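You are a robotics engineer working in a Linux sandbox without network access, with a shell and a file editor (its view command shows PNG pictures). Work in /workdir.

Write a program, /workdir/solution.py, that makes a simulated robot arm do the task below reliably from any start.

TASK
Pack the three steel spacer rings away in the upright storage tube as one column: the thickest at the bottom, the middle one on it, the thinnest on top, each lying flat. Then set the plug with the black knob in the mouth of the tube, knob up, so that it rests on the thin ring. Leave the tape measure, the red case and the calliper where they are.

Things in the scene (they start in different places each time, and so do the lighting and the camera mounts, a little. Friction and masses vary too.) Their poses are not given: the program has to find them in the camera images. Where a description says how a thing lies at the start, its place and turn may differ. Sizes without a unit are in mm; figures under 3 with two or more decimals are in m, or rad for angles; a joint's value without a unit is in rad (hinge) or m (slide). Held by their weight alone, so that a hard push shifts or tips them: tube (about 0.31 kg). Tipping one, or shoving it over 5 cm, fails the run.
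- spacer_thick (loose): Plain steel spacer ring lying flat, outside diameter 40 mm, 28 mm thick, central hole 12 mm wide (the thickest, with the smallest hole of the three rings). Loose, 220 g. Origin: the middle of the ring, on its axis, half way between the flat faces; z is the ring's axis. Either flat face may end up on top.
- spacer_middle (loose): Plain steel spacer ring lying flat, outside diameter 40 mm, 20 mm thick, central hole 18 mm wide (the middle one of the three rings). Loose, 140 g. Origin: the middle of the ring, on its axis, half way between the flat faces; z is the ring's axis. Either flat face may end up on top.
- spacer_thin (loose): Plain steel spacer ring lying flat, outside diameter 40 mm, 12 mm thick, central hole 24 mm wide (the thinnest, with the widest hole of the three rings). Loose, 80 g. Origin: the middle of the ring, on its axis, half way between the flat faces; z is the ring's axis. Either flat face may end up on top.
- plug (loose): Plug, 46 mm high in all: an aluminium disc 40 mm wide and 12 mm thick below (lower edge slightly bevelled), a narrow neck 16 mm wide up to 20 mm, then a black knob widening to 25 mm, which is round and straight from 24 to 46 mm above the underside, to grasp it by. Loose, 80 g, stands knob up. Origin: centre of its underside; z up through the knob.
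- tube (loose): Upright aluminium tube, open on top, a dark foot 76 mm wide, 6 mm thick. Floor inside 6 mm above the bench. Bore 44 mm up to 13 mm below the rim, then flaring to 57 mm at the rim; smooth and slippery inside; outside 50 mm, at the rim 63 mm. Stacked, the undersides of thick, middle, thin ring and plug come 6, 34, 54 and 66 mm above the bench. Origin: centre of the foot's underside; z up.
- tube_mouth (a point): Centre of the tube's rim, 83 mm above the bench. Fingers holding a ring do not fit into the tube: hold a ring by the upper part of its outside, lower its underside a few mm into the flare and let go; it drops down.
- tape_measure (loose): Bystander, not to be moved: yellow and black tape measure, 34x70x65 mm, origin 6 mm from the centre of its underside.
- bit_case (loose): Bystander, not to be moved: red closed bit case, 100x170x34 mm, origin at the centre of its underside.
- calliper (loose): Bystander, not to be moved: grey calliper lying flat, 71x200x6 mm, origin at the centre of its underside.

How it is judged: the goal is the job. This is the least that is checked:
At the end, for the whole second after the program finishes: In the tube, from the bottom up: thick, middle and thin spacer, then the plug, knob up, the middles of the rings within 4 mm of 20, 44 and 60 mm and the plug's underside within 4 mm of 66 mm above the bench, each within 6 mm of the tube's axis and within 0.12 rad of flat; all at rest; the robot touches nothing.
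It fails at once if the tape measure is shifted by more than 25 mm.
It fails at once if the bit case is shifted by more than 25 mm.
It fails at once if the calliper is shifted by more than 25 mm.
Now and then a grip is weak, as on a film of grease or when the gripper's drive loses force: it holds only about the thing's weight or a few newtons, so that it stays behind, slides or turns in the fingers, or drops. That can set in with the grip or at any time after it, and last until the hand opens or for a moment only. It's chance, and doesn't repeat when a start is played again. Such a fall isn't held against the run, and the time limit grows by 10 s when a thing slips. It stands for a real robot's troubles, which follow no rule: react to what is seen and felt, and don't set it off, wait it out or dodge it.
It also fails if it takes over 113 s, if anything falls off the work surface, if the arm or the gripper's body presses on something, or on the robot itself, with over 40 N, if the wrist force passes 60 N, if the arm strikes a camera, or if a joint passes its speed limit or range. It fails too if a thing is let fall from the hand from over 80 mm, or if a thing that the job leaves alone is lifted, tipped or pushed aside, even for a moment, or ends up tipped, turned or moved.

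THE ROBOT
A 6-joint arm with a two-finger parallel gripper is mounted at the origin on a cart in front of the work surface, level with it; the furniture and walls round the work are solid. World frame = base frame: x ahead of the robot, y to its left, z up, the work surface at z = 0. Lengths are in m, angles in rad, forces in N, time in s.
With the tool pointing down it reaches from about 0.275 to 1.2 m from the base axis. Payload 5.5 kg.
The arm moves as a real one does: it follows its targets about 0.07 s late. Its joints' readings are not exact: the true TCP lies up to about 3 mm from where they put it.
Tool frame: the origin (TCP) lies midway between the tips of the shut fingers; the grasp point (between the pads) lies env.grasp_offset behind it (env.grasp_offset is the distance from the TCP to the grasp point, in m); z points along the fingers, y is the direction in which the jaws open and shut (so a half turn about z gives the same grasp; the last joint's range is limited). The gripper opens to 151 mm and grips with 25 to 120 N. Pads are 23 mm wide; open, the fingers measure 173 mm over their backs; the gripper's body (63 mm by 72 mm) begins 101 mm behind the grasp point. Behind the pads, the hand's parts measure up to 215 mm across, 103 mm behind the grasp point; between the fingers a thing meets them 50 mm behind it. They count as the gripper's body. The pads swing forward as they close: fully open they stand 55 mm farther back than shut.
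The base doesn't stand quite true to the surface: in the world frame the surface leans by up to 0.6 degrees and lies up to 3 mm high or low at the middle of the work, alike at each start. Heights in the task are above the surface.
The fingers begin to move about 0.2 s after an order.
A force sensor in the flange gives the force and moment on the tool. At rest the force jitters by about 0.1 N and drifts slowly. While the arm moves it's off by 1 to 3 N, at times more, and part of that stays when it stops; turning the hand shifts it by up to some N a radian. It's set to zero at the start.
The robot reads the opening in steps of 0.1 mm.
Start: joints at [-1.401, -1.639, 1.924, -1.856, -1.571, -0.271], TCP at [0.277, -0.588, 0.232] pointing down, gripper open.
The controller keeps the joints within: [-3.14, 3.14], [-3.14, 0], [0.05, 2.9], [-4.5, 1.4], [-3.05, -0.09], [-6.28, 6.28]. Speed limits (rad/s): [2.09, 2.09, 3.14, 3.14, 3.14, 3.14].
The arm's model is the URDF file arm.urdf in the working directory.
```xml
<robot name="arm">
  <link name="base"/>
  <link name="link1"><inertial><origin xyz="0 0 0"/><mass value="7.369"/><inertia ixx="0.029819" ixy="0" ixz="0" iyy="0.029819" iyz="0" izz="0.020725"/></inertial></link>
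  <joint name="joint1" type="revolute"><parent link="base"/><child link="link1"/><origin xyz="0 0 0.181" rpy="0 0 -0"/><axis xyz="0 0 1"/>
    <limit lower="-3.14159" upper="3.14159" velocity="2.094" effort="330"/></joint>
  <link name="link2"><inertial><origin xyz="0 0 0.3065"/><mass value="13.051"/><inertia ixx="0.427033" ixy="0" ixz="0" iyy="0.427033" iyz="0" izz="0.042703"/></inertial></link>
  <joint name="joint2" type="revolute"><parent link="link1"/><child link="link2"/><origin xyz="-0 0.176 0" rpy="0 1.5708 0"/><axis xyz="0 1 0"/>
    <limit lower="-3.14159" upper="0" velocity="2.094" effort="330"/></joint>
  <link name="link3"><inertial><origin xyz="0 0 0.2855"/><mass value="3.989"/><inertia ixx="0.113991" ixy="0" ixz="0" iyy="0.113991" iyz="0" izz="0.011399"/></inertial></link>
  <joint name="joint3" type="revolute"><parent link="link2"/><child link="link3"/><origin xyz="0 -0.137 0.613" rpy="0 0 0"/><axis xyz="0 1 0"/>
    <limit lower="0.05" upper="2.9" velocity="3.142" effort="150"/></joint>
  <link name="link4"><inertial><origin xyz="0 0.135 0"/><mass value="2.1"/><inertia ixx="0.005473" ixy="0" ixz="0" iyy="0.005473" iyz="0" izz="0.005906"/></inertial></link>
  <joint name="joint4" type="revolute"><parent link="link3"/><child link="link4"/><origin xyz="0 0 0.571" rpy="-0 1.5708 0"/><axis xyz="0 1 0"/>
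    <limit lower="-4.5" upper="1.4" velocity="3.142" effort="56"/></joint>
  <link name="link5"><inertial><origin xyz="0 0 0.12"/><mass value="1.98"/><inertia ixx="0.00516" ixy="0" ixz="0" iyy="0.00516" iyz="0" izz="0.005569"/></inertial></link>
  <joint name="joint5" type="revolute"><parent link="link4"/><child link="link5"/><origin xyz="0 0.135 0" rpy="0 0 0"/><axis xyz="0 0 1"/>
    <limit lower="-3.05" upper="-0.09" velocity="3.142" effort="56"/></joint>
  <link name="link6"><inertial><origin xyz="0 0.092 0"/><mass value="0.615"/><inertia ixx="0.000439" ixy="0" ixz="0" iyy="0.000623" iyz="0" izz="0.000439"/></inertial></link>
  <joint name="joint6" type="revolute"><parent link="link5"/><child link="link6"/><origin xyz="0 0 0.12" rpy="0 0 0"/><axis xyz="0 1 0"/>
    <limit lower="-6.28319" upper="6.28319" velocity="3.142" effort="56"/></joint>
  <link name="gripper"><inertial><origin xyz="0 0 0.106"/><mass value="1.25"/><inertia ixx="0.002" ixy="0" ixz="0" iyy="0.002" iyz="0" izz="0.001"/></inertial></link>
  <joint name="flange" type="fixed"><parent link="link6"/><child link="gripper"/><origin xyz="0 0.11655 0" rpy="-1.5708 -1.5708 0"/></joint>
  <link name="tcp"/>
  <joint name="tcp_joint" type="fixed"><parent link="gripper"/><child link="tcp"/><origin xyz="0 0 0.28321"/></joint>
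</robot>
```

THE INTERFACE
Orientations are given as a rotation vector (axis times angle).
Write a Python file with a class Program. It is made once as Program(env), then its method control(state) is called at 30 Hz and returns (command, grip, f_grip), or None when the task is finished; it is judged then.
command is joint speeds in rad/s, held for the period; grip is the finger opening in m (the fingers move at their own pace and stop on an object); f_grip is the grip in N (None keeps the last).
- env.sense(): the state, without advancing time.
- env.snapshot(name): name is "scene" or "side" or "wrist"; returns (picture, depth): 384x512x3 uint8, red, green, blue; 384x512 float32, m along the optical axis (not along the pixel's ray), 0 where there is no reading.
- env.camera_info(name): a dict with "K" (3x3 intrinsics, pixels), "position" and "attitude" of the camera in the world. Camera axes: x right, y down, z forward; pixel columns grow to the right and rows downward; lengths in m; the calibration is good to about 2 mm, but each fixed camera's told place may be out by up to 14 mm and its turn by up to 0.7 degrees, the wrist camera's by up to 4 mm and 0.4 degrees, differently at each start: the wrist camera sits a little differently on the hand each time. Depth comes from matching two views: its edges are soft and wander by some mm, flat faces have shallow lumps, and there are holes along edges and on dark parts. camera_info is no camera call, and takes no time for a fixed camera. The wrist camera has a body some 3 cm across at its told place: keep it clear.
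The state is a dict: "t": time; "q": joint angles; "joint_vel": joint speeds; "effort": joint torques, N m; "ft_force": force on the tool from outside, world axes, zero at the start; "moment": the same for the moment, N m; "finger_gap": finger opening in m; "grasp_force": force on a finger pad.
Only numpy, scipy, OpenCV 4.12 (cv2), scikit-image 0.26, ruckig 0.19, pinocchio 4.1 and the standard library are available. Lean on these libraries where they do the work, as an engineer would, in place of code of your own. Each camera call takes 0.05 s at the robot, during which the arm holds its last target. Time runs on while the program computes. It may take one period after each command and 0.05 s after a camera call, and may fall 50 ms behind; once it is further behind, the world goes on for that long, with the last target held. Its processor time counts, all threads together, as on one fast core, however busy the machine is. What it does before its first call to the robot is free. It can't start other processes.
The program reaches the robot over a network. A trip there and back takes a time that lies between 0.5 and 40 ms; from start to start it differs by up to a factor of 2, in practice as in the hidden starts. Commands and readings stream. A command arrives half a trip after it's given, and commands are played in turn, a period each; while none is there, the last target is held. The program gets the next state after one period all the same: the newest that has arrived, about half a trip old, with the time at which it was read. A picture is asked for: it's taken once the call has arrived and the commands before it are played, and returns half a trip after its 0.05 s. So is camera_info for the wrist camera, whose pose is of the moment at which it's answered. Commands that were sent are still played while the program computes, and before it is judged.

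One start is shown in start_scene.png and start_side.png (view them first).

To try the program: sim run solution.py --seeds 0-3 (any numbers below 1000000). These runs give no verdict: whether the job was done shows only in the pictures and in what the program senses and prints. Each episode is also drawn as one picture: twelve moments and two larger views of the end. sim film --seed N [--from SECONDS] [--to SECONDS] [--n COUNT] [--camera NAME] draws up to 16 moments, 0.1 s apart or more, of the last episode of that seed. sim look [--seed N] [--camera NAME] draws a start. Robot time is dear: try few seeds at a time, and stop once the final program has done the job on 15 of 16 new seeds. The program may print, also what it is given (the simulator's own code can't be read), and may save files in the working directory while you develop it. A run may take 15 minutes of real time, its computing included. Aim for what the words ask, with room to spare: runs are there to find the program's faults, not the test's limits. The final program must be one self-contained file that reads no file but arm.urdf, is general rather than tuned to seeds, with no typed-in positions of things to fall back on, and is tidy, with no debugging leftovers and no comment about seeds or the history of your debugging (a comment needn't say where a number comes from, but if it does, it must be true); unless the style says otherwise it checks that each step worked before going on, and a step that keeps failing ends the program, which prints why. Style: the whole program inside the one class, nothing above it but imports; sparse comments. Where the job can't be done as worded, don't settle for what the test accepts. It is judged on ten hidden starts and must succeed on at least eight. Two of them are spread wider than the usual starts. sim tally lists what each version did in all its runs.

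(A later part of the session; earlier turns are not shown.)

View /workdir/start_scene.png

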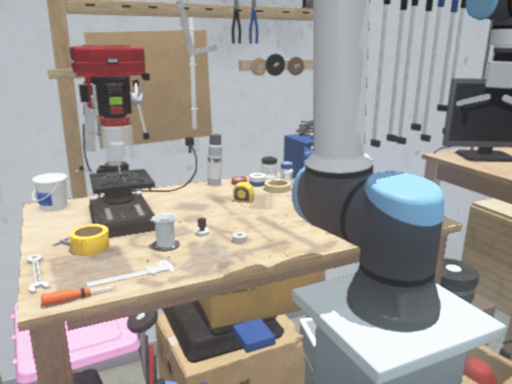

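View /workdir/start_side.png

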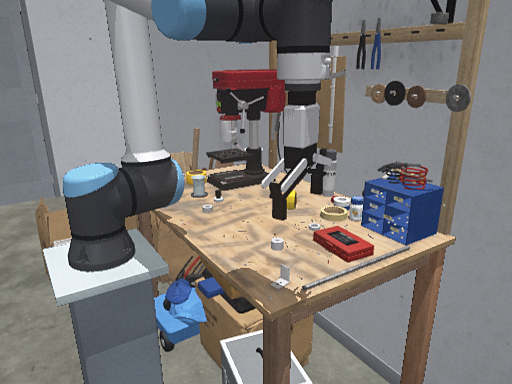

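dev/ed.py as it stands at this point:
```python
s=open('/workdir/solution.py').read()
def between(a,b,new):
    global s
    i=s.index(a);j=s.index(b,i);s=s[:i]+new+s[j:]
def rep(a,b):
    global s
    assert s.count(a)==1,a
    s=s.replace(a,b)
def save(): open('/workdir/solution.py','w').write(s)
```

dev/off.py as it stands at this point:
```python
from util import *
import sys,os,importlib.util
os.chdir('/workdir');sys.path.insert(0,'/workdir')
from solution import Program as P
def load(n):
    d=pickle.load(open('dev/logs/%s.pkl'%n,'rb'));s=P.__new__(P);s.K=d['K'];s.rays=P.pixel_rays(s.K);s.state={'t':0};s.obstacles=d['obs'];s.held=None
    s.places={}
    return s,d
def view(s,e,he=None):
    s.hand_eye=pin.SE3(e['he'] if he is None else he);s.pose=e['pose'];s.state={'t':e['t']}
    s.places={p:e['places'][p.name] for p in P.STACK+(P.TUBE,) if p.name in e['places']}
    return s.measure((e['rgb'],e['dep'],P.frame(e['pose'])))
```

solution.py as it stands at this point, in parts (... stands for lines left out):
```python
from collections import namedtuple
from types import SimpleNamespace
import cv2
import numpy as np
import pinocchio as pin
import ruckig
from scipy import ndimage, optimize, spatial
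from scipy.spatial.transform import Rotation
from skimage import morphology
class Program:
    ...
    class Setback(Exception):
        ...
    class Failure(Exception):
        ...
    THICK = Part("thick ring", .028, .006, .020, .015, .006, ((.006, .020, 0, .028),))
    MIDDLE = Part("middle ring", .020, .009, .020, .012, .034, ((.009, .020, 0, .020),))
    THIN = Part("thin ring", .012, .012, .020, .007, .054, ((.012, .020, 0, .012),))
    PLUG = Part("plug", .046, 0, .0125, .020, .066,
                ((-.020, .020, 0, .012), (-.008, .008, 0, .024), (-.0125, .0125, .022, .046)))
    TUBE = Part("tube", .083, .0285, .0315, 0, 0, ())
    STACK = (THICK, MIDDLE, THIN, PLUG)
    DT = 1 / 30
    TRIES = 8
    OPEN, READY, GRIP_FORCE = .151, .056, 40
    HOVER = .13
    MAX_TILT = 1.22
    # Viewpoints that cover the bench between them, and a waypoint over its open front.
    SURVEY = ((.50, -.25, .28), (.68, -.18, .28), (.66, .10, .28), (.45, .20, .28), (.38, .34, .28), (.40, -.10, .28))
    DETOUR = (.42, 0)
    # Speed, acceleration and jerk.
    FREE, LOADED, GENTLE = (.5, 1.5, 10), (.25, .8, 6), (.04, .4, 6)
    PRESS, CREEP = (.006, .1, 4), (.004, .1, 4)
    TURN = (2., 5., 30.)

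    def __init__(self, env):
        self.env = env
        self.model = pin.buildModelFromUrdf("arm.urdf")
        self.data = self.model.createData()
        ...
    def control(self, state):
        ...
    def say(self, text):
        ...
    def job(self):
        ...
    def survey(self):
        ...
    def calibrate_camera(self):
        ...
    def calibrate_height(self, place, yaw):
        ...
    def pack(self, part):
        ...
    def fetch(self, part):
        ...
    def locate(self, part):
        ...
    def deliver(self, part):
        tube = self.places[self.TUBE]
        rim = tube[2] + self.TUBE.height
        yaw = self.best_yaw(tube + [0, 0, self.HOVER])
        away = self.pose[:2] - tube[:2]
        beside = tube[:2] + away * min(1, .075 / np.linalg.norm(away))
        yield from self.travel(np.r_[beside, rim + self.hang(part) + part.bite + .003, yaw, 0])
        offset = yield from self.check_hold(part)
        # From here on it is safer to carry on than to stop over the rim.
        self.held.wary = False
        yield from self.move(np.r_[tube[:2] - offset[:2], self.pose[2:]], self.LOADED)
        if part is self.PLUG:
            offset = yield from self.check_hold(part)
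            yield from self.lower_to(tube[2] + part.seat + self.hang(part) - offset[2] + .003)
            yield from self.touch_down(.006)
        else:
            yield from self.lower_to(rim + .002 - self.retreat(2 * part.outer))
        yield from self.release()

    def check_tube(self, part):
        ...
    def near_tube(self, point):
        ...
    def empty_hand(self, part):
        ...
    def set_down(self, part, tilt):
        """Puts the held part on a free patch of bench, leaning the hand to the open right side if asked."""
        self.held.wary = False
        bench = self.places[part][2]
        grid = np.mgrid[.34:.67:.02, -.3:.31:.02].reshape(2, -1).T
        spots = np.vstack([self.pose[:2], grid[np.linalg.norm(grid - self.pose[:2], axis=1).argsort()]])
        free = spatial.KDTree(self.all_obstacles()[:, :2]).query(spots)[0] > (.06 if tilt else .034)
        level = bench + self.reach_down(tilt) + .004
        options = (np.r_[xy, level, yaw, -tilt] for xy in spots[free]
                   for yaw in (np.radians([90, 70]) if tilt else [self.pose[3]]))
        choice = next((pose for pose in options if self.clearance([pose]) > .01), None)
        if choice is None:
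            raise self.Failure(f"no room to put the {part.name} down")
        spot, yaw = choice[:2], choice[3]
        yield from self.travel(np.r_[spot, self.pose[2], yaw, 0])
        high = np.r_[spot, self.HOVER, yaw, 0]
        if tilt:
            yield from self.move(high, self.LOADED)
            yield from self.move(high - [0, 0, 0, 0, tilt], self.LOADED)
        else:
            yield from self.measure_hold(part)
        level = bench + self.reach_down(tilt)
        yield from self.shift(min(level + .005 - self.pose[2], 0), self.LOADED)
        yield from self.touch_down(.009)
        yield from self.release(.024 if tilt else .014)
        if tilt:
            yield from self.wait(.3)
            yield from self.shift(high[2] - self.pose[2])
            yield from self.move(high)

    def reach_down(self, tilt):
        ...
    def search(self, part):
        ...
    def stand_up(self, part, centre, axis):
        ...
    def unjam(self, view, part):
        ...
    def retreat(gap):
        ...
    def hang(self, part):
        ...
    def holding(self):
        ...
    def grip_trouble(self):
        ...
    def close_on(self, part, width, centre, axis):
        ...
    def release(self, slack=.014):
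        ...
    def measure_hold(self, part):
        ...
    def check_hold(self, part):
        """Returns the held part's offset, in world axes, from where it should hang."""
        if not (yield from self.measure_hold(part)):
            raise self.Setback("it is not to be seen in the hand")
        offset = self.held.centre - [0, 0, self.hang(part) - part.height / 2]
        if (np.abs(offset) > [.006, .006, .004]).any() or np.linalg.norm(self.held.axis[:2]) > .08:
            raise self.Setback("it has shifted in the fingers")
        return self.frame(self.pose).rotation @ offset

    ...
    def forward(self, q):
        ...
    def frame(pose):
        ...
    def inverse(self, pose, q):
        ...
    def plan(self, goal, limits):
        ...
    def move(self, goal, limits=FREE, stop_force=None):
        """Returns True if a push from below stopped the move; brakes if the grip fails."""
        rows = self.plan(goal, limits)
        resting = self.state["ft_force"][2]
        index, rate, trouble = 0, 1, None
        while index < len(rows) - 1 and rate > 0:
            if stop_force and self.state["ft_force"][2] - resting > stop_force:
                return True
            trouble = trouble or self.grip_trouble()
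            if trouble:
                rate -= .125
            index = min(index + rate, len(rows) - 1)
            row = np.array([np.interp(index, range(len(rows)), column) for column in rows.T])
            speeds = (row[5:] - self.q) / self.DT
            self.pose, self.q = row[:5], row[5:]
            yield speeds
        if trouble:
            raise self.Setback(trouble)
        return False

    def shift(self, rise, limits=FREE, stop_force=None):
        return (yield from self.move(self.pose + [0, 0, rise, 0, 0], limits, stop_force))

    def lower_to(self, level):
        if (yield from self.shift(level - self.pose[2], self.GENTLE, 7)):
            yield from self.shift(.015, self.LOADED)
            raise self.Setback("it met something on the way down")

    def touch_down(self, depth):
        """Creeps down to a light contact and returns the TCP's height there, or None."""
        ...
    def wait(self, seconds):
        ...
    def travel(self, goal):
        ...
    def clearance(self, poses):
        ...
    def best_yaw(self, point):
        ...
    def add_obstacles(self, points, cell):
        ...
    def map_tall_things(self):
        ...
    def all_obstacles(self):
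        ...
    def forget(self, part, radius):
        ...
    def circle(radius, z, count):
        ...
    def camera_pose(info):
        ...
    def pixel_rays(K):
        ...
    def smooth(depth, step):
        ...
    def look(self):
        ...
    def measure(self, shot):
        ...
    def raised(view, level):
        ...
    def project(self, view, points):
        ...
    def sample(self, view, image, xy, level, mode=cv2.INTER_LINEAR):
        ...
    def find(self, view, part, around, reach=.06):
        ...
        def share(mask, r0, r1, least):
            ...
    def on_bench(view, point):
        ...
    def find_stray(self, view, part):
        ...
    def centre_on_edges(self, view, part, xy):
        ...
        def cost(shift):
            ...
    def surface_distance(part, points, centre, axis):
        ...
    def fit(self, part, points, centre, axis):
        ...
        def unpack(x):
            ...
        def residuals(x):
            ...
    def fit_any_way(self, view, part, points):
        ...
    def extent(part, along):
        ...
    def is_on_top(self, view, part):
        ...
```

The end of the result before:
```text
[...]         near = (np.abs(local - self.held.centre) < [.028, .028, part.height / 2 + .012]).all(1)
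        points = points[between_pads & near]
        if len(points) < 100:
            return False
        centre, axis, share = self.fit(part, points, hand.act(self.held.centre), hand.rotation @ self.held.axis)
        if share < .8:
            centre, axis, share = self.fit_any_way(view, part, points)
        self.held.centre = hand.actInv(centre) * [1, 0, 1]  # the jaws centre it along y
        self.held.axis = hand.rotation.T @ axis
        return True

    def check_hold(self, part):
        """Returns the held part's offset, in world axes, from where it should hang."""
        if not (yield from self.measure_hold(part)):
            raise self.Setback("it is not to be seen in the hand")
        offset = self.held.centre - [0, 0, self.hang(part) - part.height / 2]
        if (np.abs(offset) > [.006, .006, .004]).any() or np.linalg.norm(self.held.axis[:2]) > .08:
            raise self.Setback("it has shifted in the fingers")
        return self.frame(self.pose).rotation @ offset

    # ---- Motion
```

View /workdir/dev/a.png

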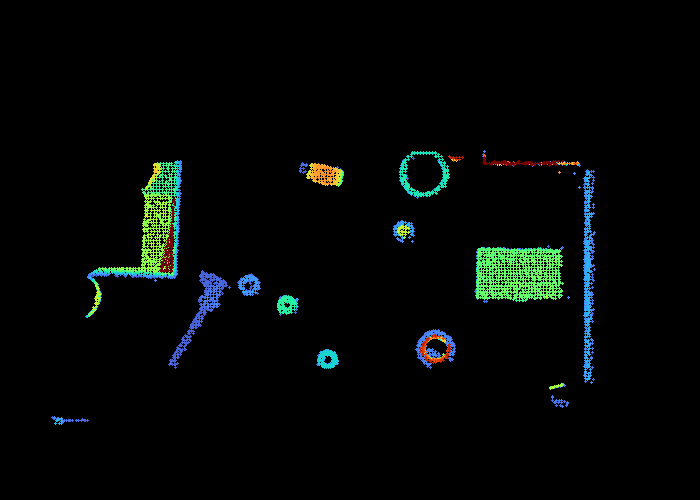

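```bash
cd /workdir/dev; python3 - <<'E'
from ed import *
rep("PRESS, CREEP = (.006, .1, 4)","SLOW, PRESS, CREEP = (.011, .2, 4), (.006, .1, 4)")
between("        else:\n            yield from self.measure_hold(part)","        yield from self.release(.024","""        elif not (yield from self.measure_hold(part)):
            raise self.Setback("it is not to be seen in the hand")
        # Should it drop on the way, the fingers would come down on top of it: go slowly from that height.
        level = bench + self.reach_down(tilt) + .004
        tall = self.extent(part, self.held.axis[2]) + self.extent(part, -self.held.axis[2])
        yield from self.shift(min(max(level, bench + tall + .002) - self.pose[2], 0), self.LOADED)
        if not (yield from self.shift(min(level - self.pose[2], 0), self.SLOW, 5)):
            yield from self.touch_down(.008)
""")
rep("offset[2] + .003)","offset[2] + .003, self.SLOW)")
rep("""    def lower_to(self, level):
        if (yield from self.shift(level - self.pose[2], self.GENTLE, 7)):""","""    def lower_to(self, level, limits=GENTLE):
        if (yield from self.shift(level - self.pose[2], limits, 6)):""")
rep("rate -= .125","rate = max(rate - 1.5 * self.DT / limits[0], 0)")
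save()
E
cd ..; sim run solution.py --seeds 100-103
```

```text
seed 100: ran (58.21 s, 1.36 s of it while the program computed)
  peaks (forces smoothed over 0.04 s; joint_speed as a share of its limit): {'wrist_N': 13.25, 'joint_speed': 0.62}
  printed:
    [ 23.3 s] thick ring is seated
    [ 31.6 s] middle ring is seated
    [ 38.5 s] thin ring is seated
    [ 41.5 s] plug: the grip is weak
    [ 56.8 s] plug is seated
    [ 56.8 s] done: the column is packed
seed 101: ran (51.59 s, 1.0 s of it while the program computed)
  peaks (forces smoothed over 0.04 s; joint_speed as a share of its limit): {'wrist_N': 13.86, 'joint_speed': 0.62}
  printed:
    [ 21.3 s] thick ring is seated
    [ 29.4 s] middle ring is seated
    [ 37.5 s] thin ring is seated
    [ 50.2 s] plug is seated
    [ 50.2 s] done: the column is packed
seed 102: ran (53.81 s, 1.32 s of it while the program computed)
  peaks (forces smoothed over 0.04 s; joint_speed as a share of its limit): {'wrist_N': 15.33, 'joint_speed': 0.62}
  printed:
    [ 15.2 s] thick ring: the grip is weak
    [ 15.6 s] thick ring: it slipped out of the fingers
    [ 24.4 s] thick ring is seated
    [ 32.9 s] middle ring is seated
    [ 40.6 s] thin ring is seated
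    [ 52.4 s] plug is seated
    [ 52.4 s] done: the column is packed
seed 103: ran (50.27 s, 1.08 s of it while the program computed)
  peaks (forces smoothed over 0.04 s; joint_speed as a share of its limit): {'wrist_N': 13.85, 'joint_speed': 0.63}
  printed:
    [ 21.3 s] thick ring is seated
    [ 29.0 s] middle ring is seated
    [ 37.3 s] thin ring is seated
    [ 48.9 s] plug is seated
    [ 48.9 s] done: the column is packed
seed 100 drawn, picture: /workdir/pics/film_21_100.png
seed 101 drawn, picture: /workdir/pics/film_21_101.png
seed 102 drawn, picture: /workdir/pics/film_21_102.png
seed 103 drawn, picture: /workdir/pics/film_21_103.png
4 run
```

```bash
cd /workdir; sim run solution.py --seeds 104-109 | grep -v 'is seated'
```

View /workdir/pics/film_21_102.png

```text
seed 104: ran (51.81 s, 1.73 s of it while the program computed)
  peaks (forces smoothed over 0.04 s; joint_speed as a share of its limit): {'wrist_N': 12.73, 'joint_speed': 0.62}
  printed:
    [ 50.4 s] done: the column is packed
seed 105: ran (55.92 s, 1.77 s of it while the program computed)
  peaks (forces smoothed over 0.04 s; joint_speed as a share of its limit): {'wrist_N': 12.59, 'joint_speed': 0.69}
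  printed:
    [ 54.5 s] done: the column is packed
seed 106: ran (57.29 s, 1.72 s of it while the program computed)
  peaks (forces smoothed over 0.04 s; joint_speed as a share of its limit): {'wrist_N': 12.79, 'joint_speed': 0.66}
  printed:
    [ 55.9 s] done: the column is packed
seed 107: ran (54.29 s, 1.76 s of it while the program computed)
  peaks (forces smoothed over 0.04 s; joint_speed as a share of its limit): {'wrist_N': 12.77, 'joint_speed': 0.62}
  printed:
    [ 52.9 s] done: the column is packed
seed 108: ran (55.05 s, 1.74 s of it while the program computed)
  peaks (forces smoothed over 0.04 s; joint_speed as a share of its limit): {'wrist_N': 17.17, 'joint_speed': 0.64}
  printed:
    [ 53.7 s] done: the column is packed
seed 109: ran (57.99 s, 1.81 s of it while the program computed)
  peaks (forces smoothed over 0.04 s; joint_speed as a share of its limit): {'wrist_N': 12.43, 'joint_speed': 0.7}
  printed:
    [ 56.6 s] done: the column is packed
seed 104 drawn, picture: /workdir/pics/film_27_104.png
seed 105 drawn, picture: /workdir/pics/film_27_105.png
seed 106 drawn, picture: /workdir/pics/film_27_106.png
seed 107 drawn, picture: /workdir/pics/film_27_107.png
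seed 108 drawn, picture: /workdir/pics/film_27_108.png
seed 109 drawn, picture: /workdir/pics/film_27_109.png
6 run
```

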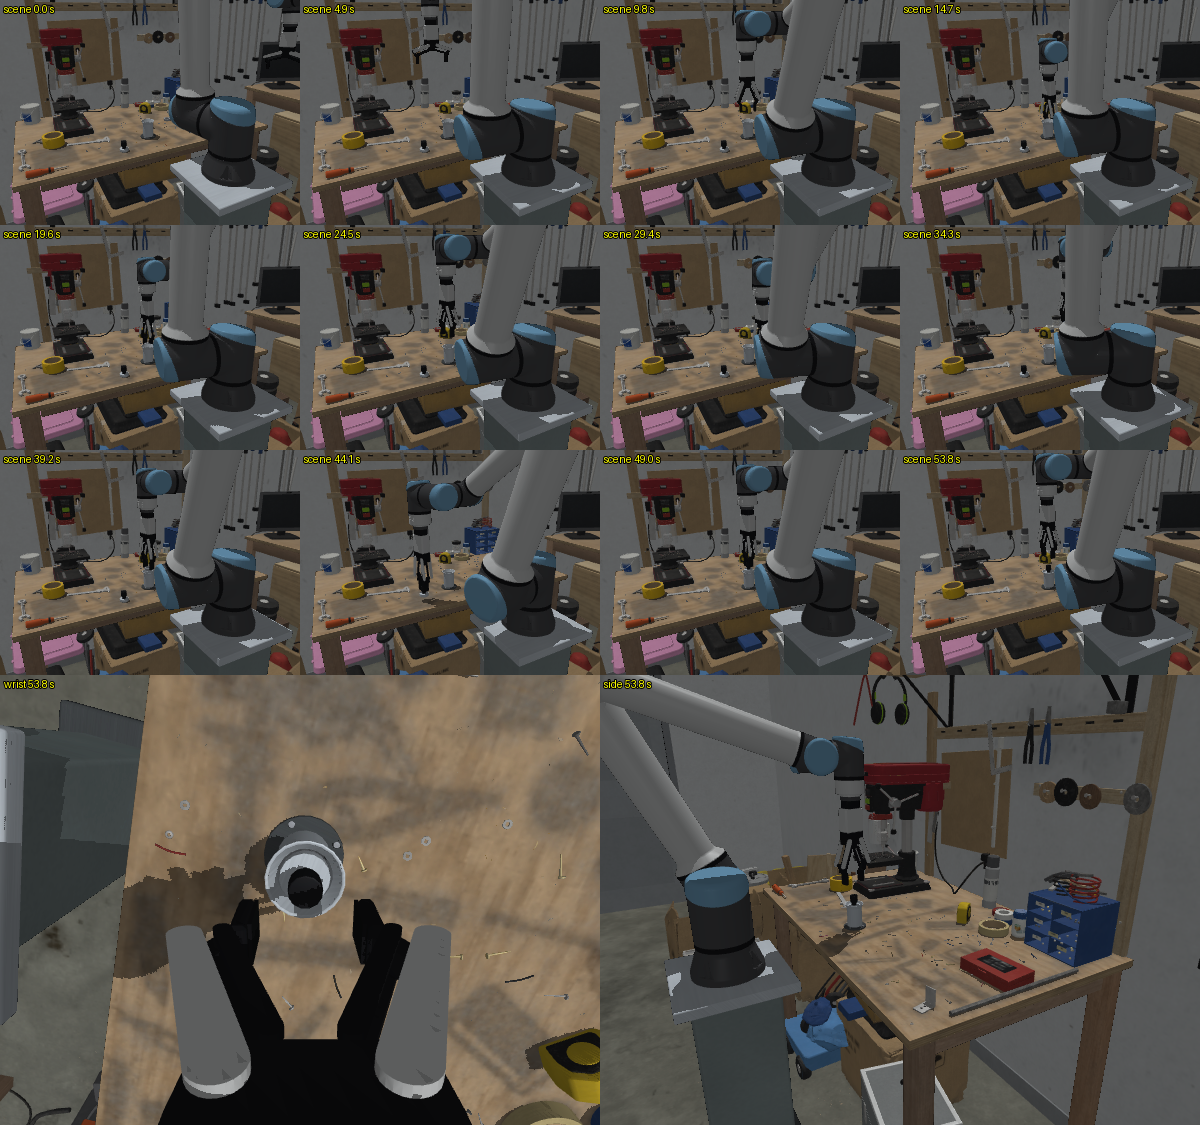

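```bash
cd /workdir; sim run solution.py --seeds 110-115 | grep -v 'is seated'; python3 - <<'E'
import cv2,glob,numpy as np
T=[];S=[]
for s in range(100,116):
    im=cv2.imread(sorted(glob.glob('pics/film_*_%d.png'%s))[-1])
    t=cv2.resize(im[790:950,225:385],(240,240));cv2.putText(t,str(s),(4,20),0,.7,(0,255,0),2);T.append(t)
    a,b=[cv2.resize(x[90:190,10:190].copy(),(240,134)) for x in (im[:225,:300],im[450:675,900:])]
    T[-1]=np.vstack([t,cv2.convertScaleAbs(a,alpha=1.4),cv2.convertScaleAbs(b,alpha=1.4)])
cv2.imwrite('dev/a.png',np.vstack([np.hstack(T[:8]),np.hstack(T[8:])]))
E
sim tally
```

View /workdir/dev/a.png

```text
seed 110: ran (54.15 s, 1.75 s of it while the program computed)
  peaks (forces smoothed over 0.04 s; joint_speed as a share of its limit): {'wrist_N': 15.0, 'joint_speed': 0.62}
  printed:
    [ 52.8 s] done: the column is packed
seed 111: ran (57.16 s, 1.71 s of it while the program computed)
  peaks (forces smoothed over 0.04 s; joint_speed as a share of its limit): {'wrist_N': 15.66, 'joint_speed': 0.7}
  printed:
    [ 55.8 s] done: the column is packed
seed 112: ran (67.01 s, 1.83 s of it while the program computed)
  peaks (forces smoothed over 0.04 s; joint_speed as a share of its limit): {'wrist_N': 11.56, 'joint_speed': 0.63}
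  printed:
    [ 24.2 s] middle ring: the grip is weak
    [ 49.7 s] plug: the grip is weak
    [ 65.6 s] done: the column is packed
seed 113: ran (56.21 s, 1.77 s of it while the program computed)
  peaks (forces smoothed over 0.04 s; joint_speed as a share of its limit): {'wrist_N': 13.09, 'joint_speed': 0.69}
  printed:
    [ 54.8 s] done: the column is packed
seed 114: ran (69.28 s, 1.84 s of it while the program computed)
  peaks (forces smoothed over 0.04 s; joint_speed as a share of its limit): {'wrist_N': 16.34, 'joint_speed': 0.7}
  printed:
    [ 26.9 s] middle ring: the grip is weak
    [ 34.8 s] middle ring: the grip is weak
    [ 67.9 s] done: the column is packed
seed 115: ran (62.05 s, 2.02 s of it while the program computed)
  peaks (forces smoothed over 0.04 s; joint_speed as a share of its limit): {'wrist_N': 12.96, 'joint_speed': 0.7}
  printed:
    [ 45.3 s] plug: the grip is weak
    [ 60.7 s] done: the column is packed
seed 110 drawn, picture: /workdir/pics/film_33_110.png
seed 111 drawn, picture: /workdir/pics/film_33_111.png
seed 112 drawn, picture: /workdir/pics/film_33_112.png
seed 113 drawn, picture: /workdir/pics/film_33_113.png
seed 114 drawn, picture: /workdir/pics/film_33_114.png
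seed 115 drawn, picture: /workdir/pics/film_33_115.png
6 run
version 1, dev/p0.py: 1 runs, on seeds 0; peak wrist force 0 N, highest fall 0 mm, largest shift of a thing to be left alone 0 mm
version 2, dev/p1.py: 1 runs, on seeds 0; peak wrist force 34 N, highest fall 0 mm, largest shift of a thing to be left alone 0 mm
version 3, dev/run.py: 1 runs, on seeds 0; peak wrist force 16 N, highest fall 0 mm, largest shift of a thing to be left alone 0 mm
version 4, dev/run.py: 7 runs, on seeds 0-6; peak wrist force 17 N, highest fall 50 mm, largest shift of a thing to be left alone 0 mm
version 5, dev/run_side.py: 1 runs, on seeds 2; peak wrist force 16 N, highest fall 0 mm, largest shift of a thing to be left alone 0 mm
version 6, dev/run_side.py: 1 runs, on seeds 2; peak wrist force 14 N, highest fall 0 mm, largest shift of a thing to be left alone 0 mm
version 7, dev/run_A.py: 1 runs, on seeds 2; peak wrist force 17 N, highest fall 46 mm, largest shift of a thing to be left alone 8 mm
version 8, dev/run_B.py: 1 runs, on seeds 4; peak wrist force 14 N, highest fall 36 mm, largest shift of a thing to be left alone 0 mm
version 9, dev/run_drop.py: 1 runs, on seeds 3; peak wrist force 12 N, highest fall 36 mm, largest shift of a thing to be left alone 0 mm
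version 10, dev/run_drop.py: 1 runs, on seeds 3; peak wrist force 12 N, highest fall 52 mm, largest shift of a thing to be left alone 0 mm
version 11, dev/run_drop.py: 1 runs, on seeds 5; peak wrist force 16 N, highest fall 72 mm, largest shift of a thing to be left alone 0 mm
version 12, solution.py as it stands: 16 runs, on seeds 100-115; peak wrist force 17 N, highest fall 52 mm, largest shift of a thing to be left alone 0 mm
```

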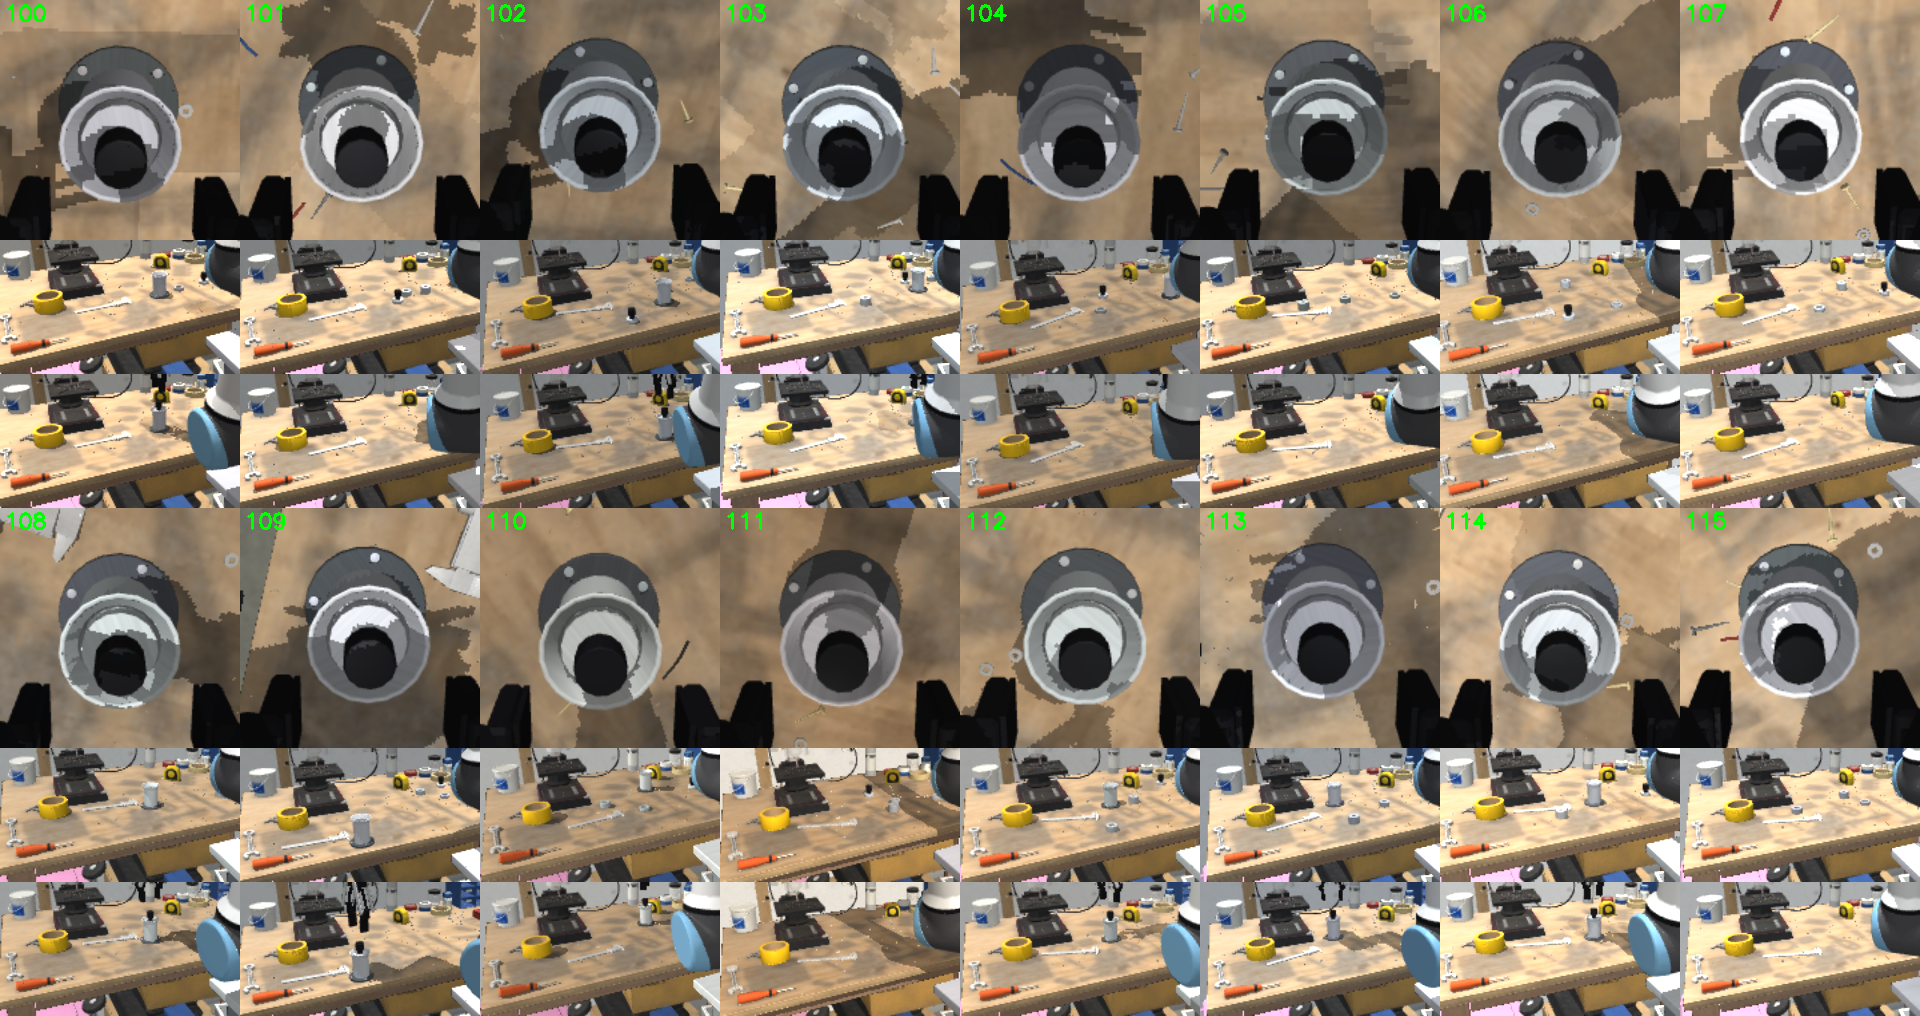

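```bash
cd /workdir/dev; cat > i.py <<'E'
from off import *
from types import SimpleNamespace
s,d=load('22000941');oldmap=d['obs'].copy()
def tape(v):
    hsv=cv2.cvtColor(v.picture,cv2.COLOR_RGB2HSV)
    m=s.raised(v,.05)&(np.linalg.norm(v.points[...,:2]-[.745,.055],axis=-1)<.06)
    return v.points[m]
for e in d['log'][4:]:
    v=view(s,e);p=tape(v)
    if len(p)>150: print('t %.1f tape top'%e['t'],len(p),(np.percentile(p[:,:2],[1,99],axis=0)*1e3).round().ravel())
print('tape points in the map of that run:',(np.linalg.norm(oldmap[:,:2]-[.745,.055],axis=1)<.05).sum())
e=[e for e in d['log'] if 84<e['t']<85][0];v=view(s,e)
m=s.raised(v,.0025)&(np.linalg.norm(v.points[...,:2]-[.745,.055],axis=-1)<.06)
s.obstacles=np.empty((0,3));s.add_obstacles(v.points[m],.006);s.places[P.TUBE]=np.array([0,0,-1.])
out=[]
for st,p,g in d['tr']:
    if st['t']>64: s.grip=max(st['finger_gap'],.02);out.append((st['t'],s.clearance([p]),p))
for a,b in((64,67),(67,77),(77,86),(86,100),(100,110)):
    t,c,p=min((o for o in out if a<o[0]<b),key=lambda o:o[1]);print('t %.1f clearance to tape %.1f mm'%(t,c*1e3),p.round(3))
E
python3 i.py
```

```text
t 9.0 tape top 1228 [720.  22. 734.  62.]
t 46.0 tape top 1026 [720.  26. 744.  79.]
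t 47.4 tape top 3525 [721.  20. 762.  78.]
t 49.5 tape top 6886 [721.  20. 754.  79.]
t 52.1 tape top 1148 [720.  25. 743.  76.]
t 54.6 tape top 780 [720.  26. 741.  76.]
t 64.3 tape top 722 [720.  25. 742.  74.]
t 78.1 tape top 1215 [723.  27. 764.  79.]
t 84.4 tape top 2902 [728.  23. 768.  79.]
t 102.1 tape top 194 [765.  59. 773.  72.]
t 104.5 tape top 1922 [728.  24. 769.  75.]
t 105.5 tape top 280 [727.  26. 736.  55.]
t 108.7 tape top 954 [728.  25. 751.  76.]
tape points in the map of that run: 0
t 64.0 clearance to tape 50.0 mm [0.476 0.222 0.129 1.571 0.   ]
t 74.2 clearance to tape -8.9 mm [ 0.689  0.173  0.031  1.571 -1.3  ]
t 77.0 clearance to tape 50.0 mm [0.689 0.175 0.131 1.571 0.   ]
t 95.9 clearance to tape -10.8 mm [ 0.687  0.146  0.038  1.571 -1.22 ]
t 101.3 clearance to tape 20.2 mm [ 0.688  0.115  0.026  1.571 -0.   ]
```

```bash
cd /workdir/dev; cat > j.py <<'E'
from off import *
from types import SimpleNamespace
s,d=load('22000941');base=d['obs'].copy()
e=[e for e in d['log'] if 84<e['t']<85][0];v=view(s,e)
c,ax=s.find_stray(v,P.PLUG)
m=s.raised(v,.0025)&(np.linalg.norm(v.points[...,:2]-c[:2],axis=-1)>.04)
s.add_obstacles(v.points[m],.006)
s.model=pin.buildModelFromUrdf('arm.urdf');s.data=s.model.createData();s.tcp=s.model.getFrameId('tcp')
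s.q=s.inverse(s.pose,min(d['tr'],key=lambda r:abs(r[0]['t']-e['t']))[0]['q']);s.grip=.056
s.state=dict(t=0,q=s.q,ft_force=np.zeros(3),finger_gap=.056,grasp_force=40)
worst=1;vmax=0
for u in s.stand_up(P.PLUG,c,ax):
    s.state.update(t=s.state['t']+1/30,q=s.q,finger_gap=max(s.grip,.022))
    k=s.clearance([s.pose]);worst=min(worst,k);vmax=max(vmax,np.abs(u/s.model.velocityLimit).max())
print('time %.1f, least clearance %.1f mm, joint speed share %.2f, put down at'%(s.state['t'],worst*1e3,vmax),s.places[P.PLUG].round(3))
E
python3 j.py; cd ..; grep -nE 'DBG|todo|seed|pickle' solution.py; wc -l solution.py; rm -rf __pycache__; sim tally | tail -1
```

```text
[  0.0 s] plug leans by 102 degrees
time 14.5, least clearance 8.2 mm, joint speed share 0.63, put down at [ 0.682  0.133 -0.   ]
810 solution.py
version 12, solution.py as it stands: 16 runs, on seeds 100-115; peak wrist force 17 N, highest fall 52 mm, largest shift of a thing to be left alone 0 mm
```

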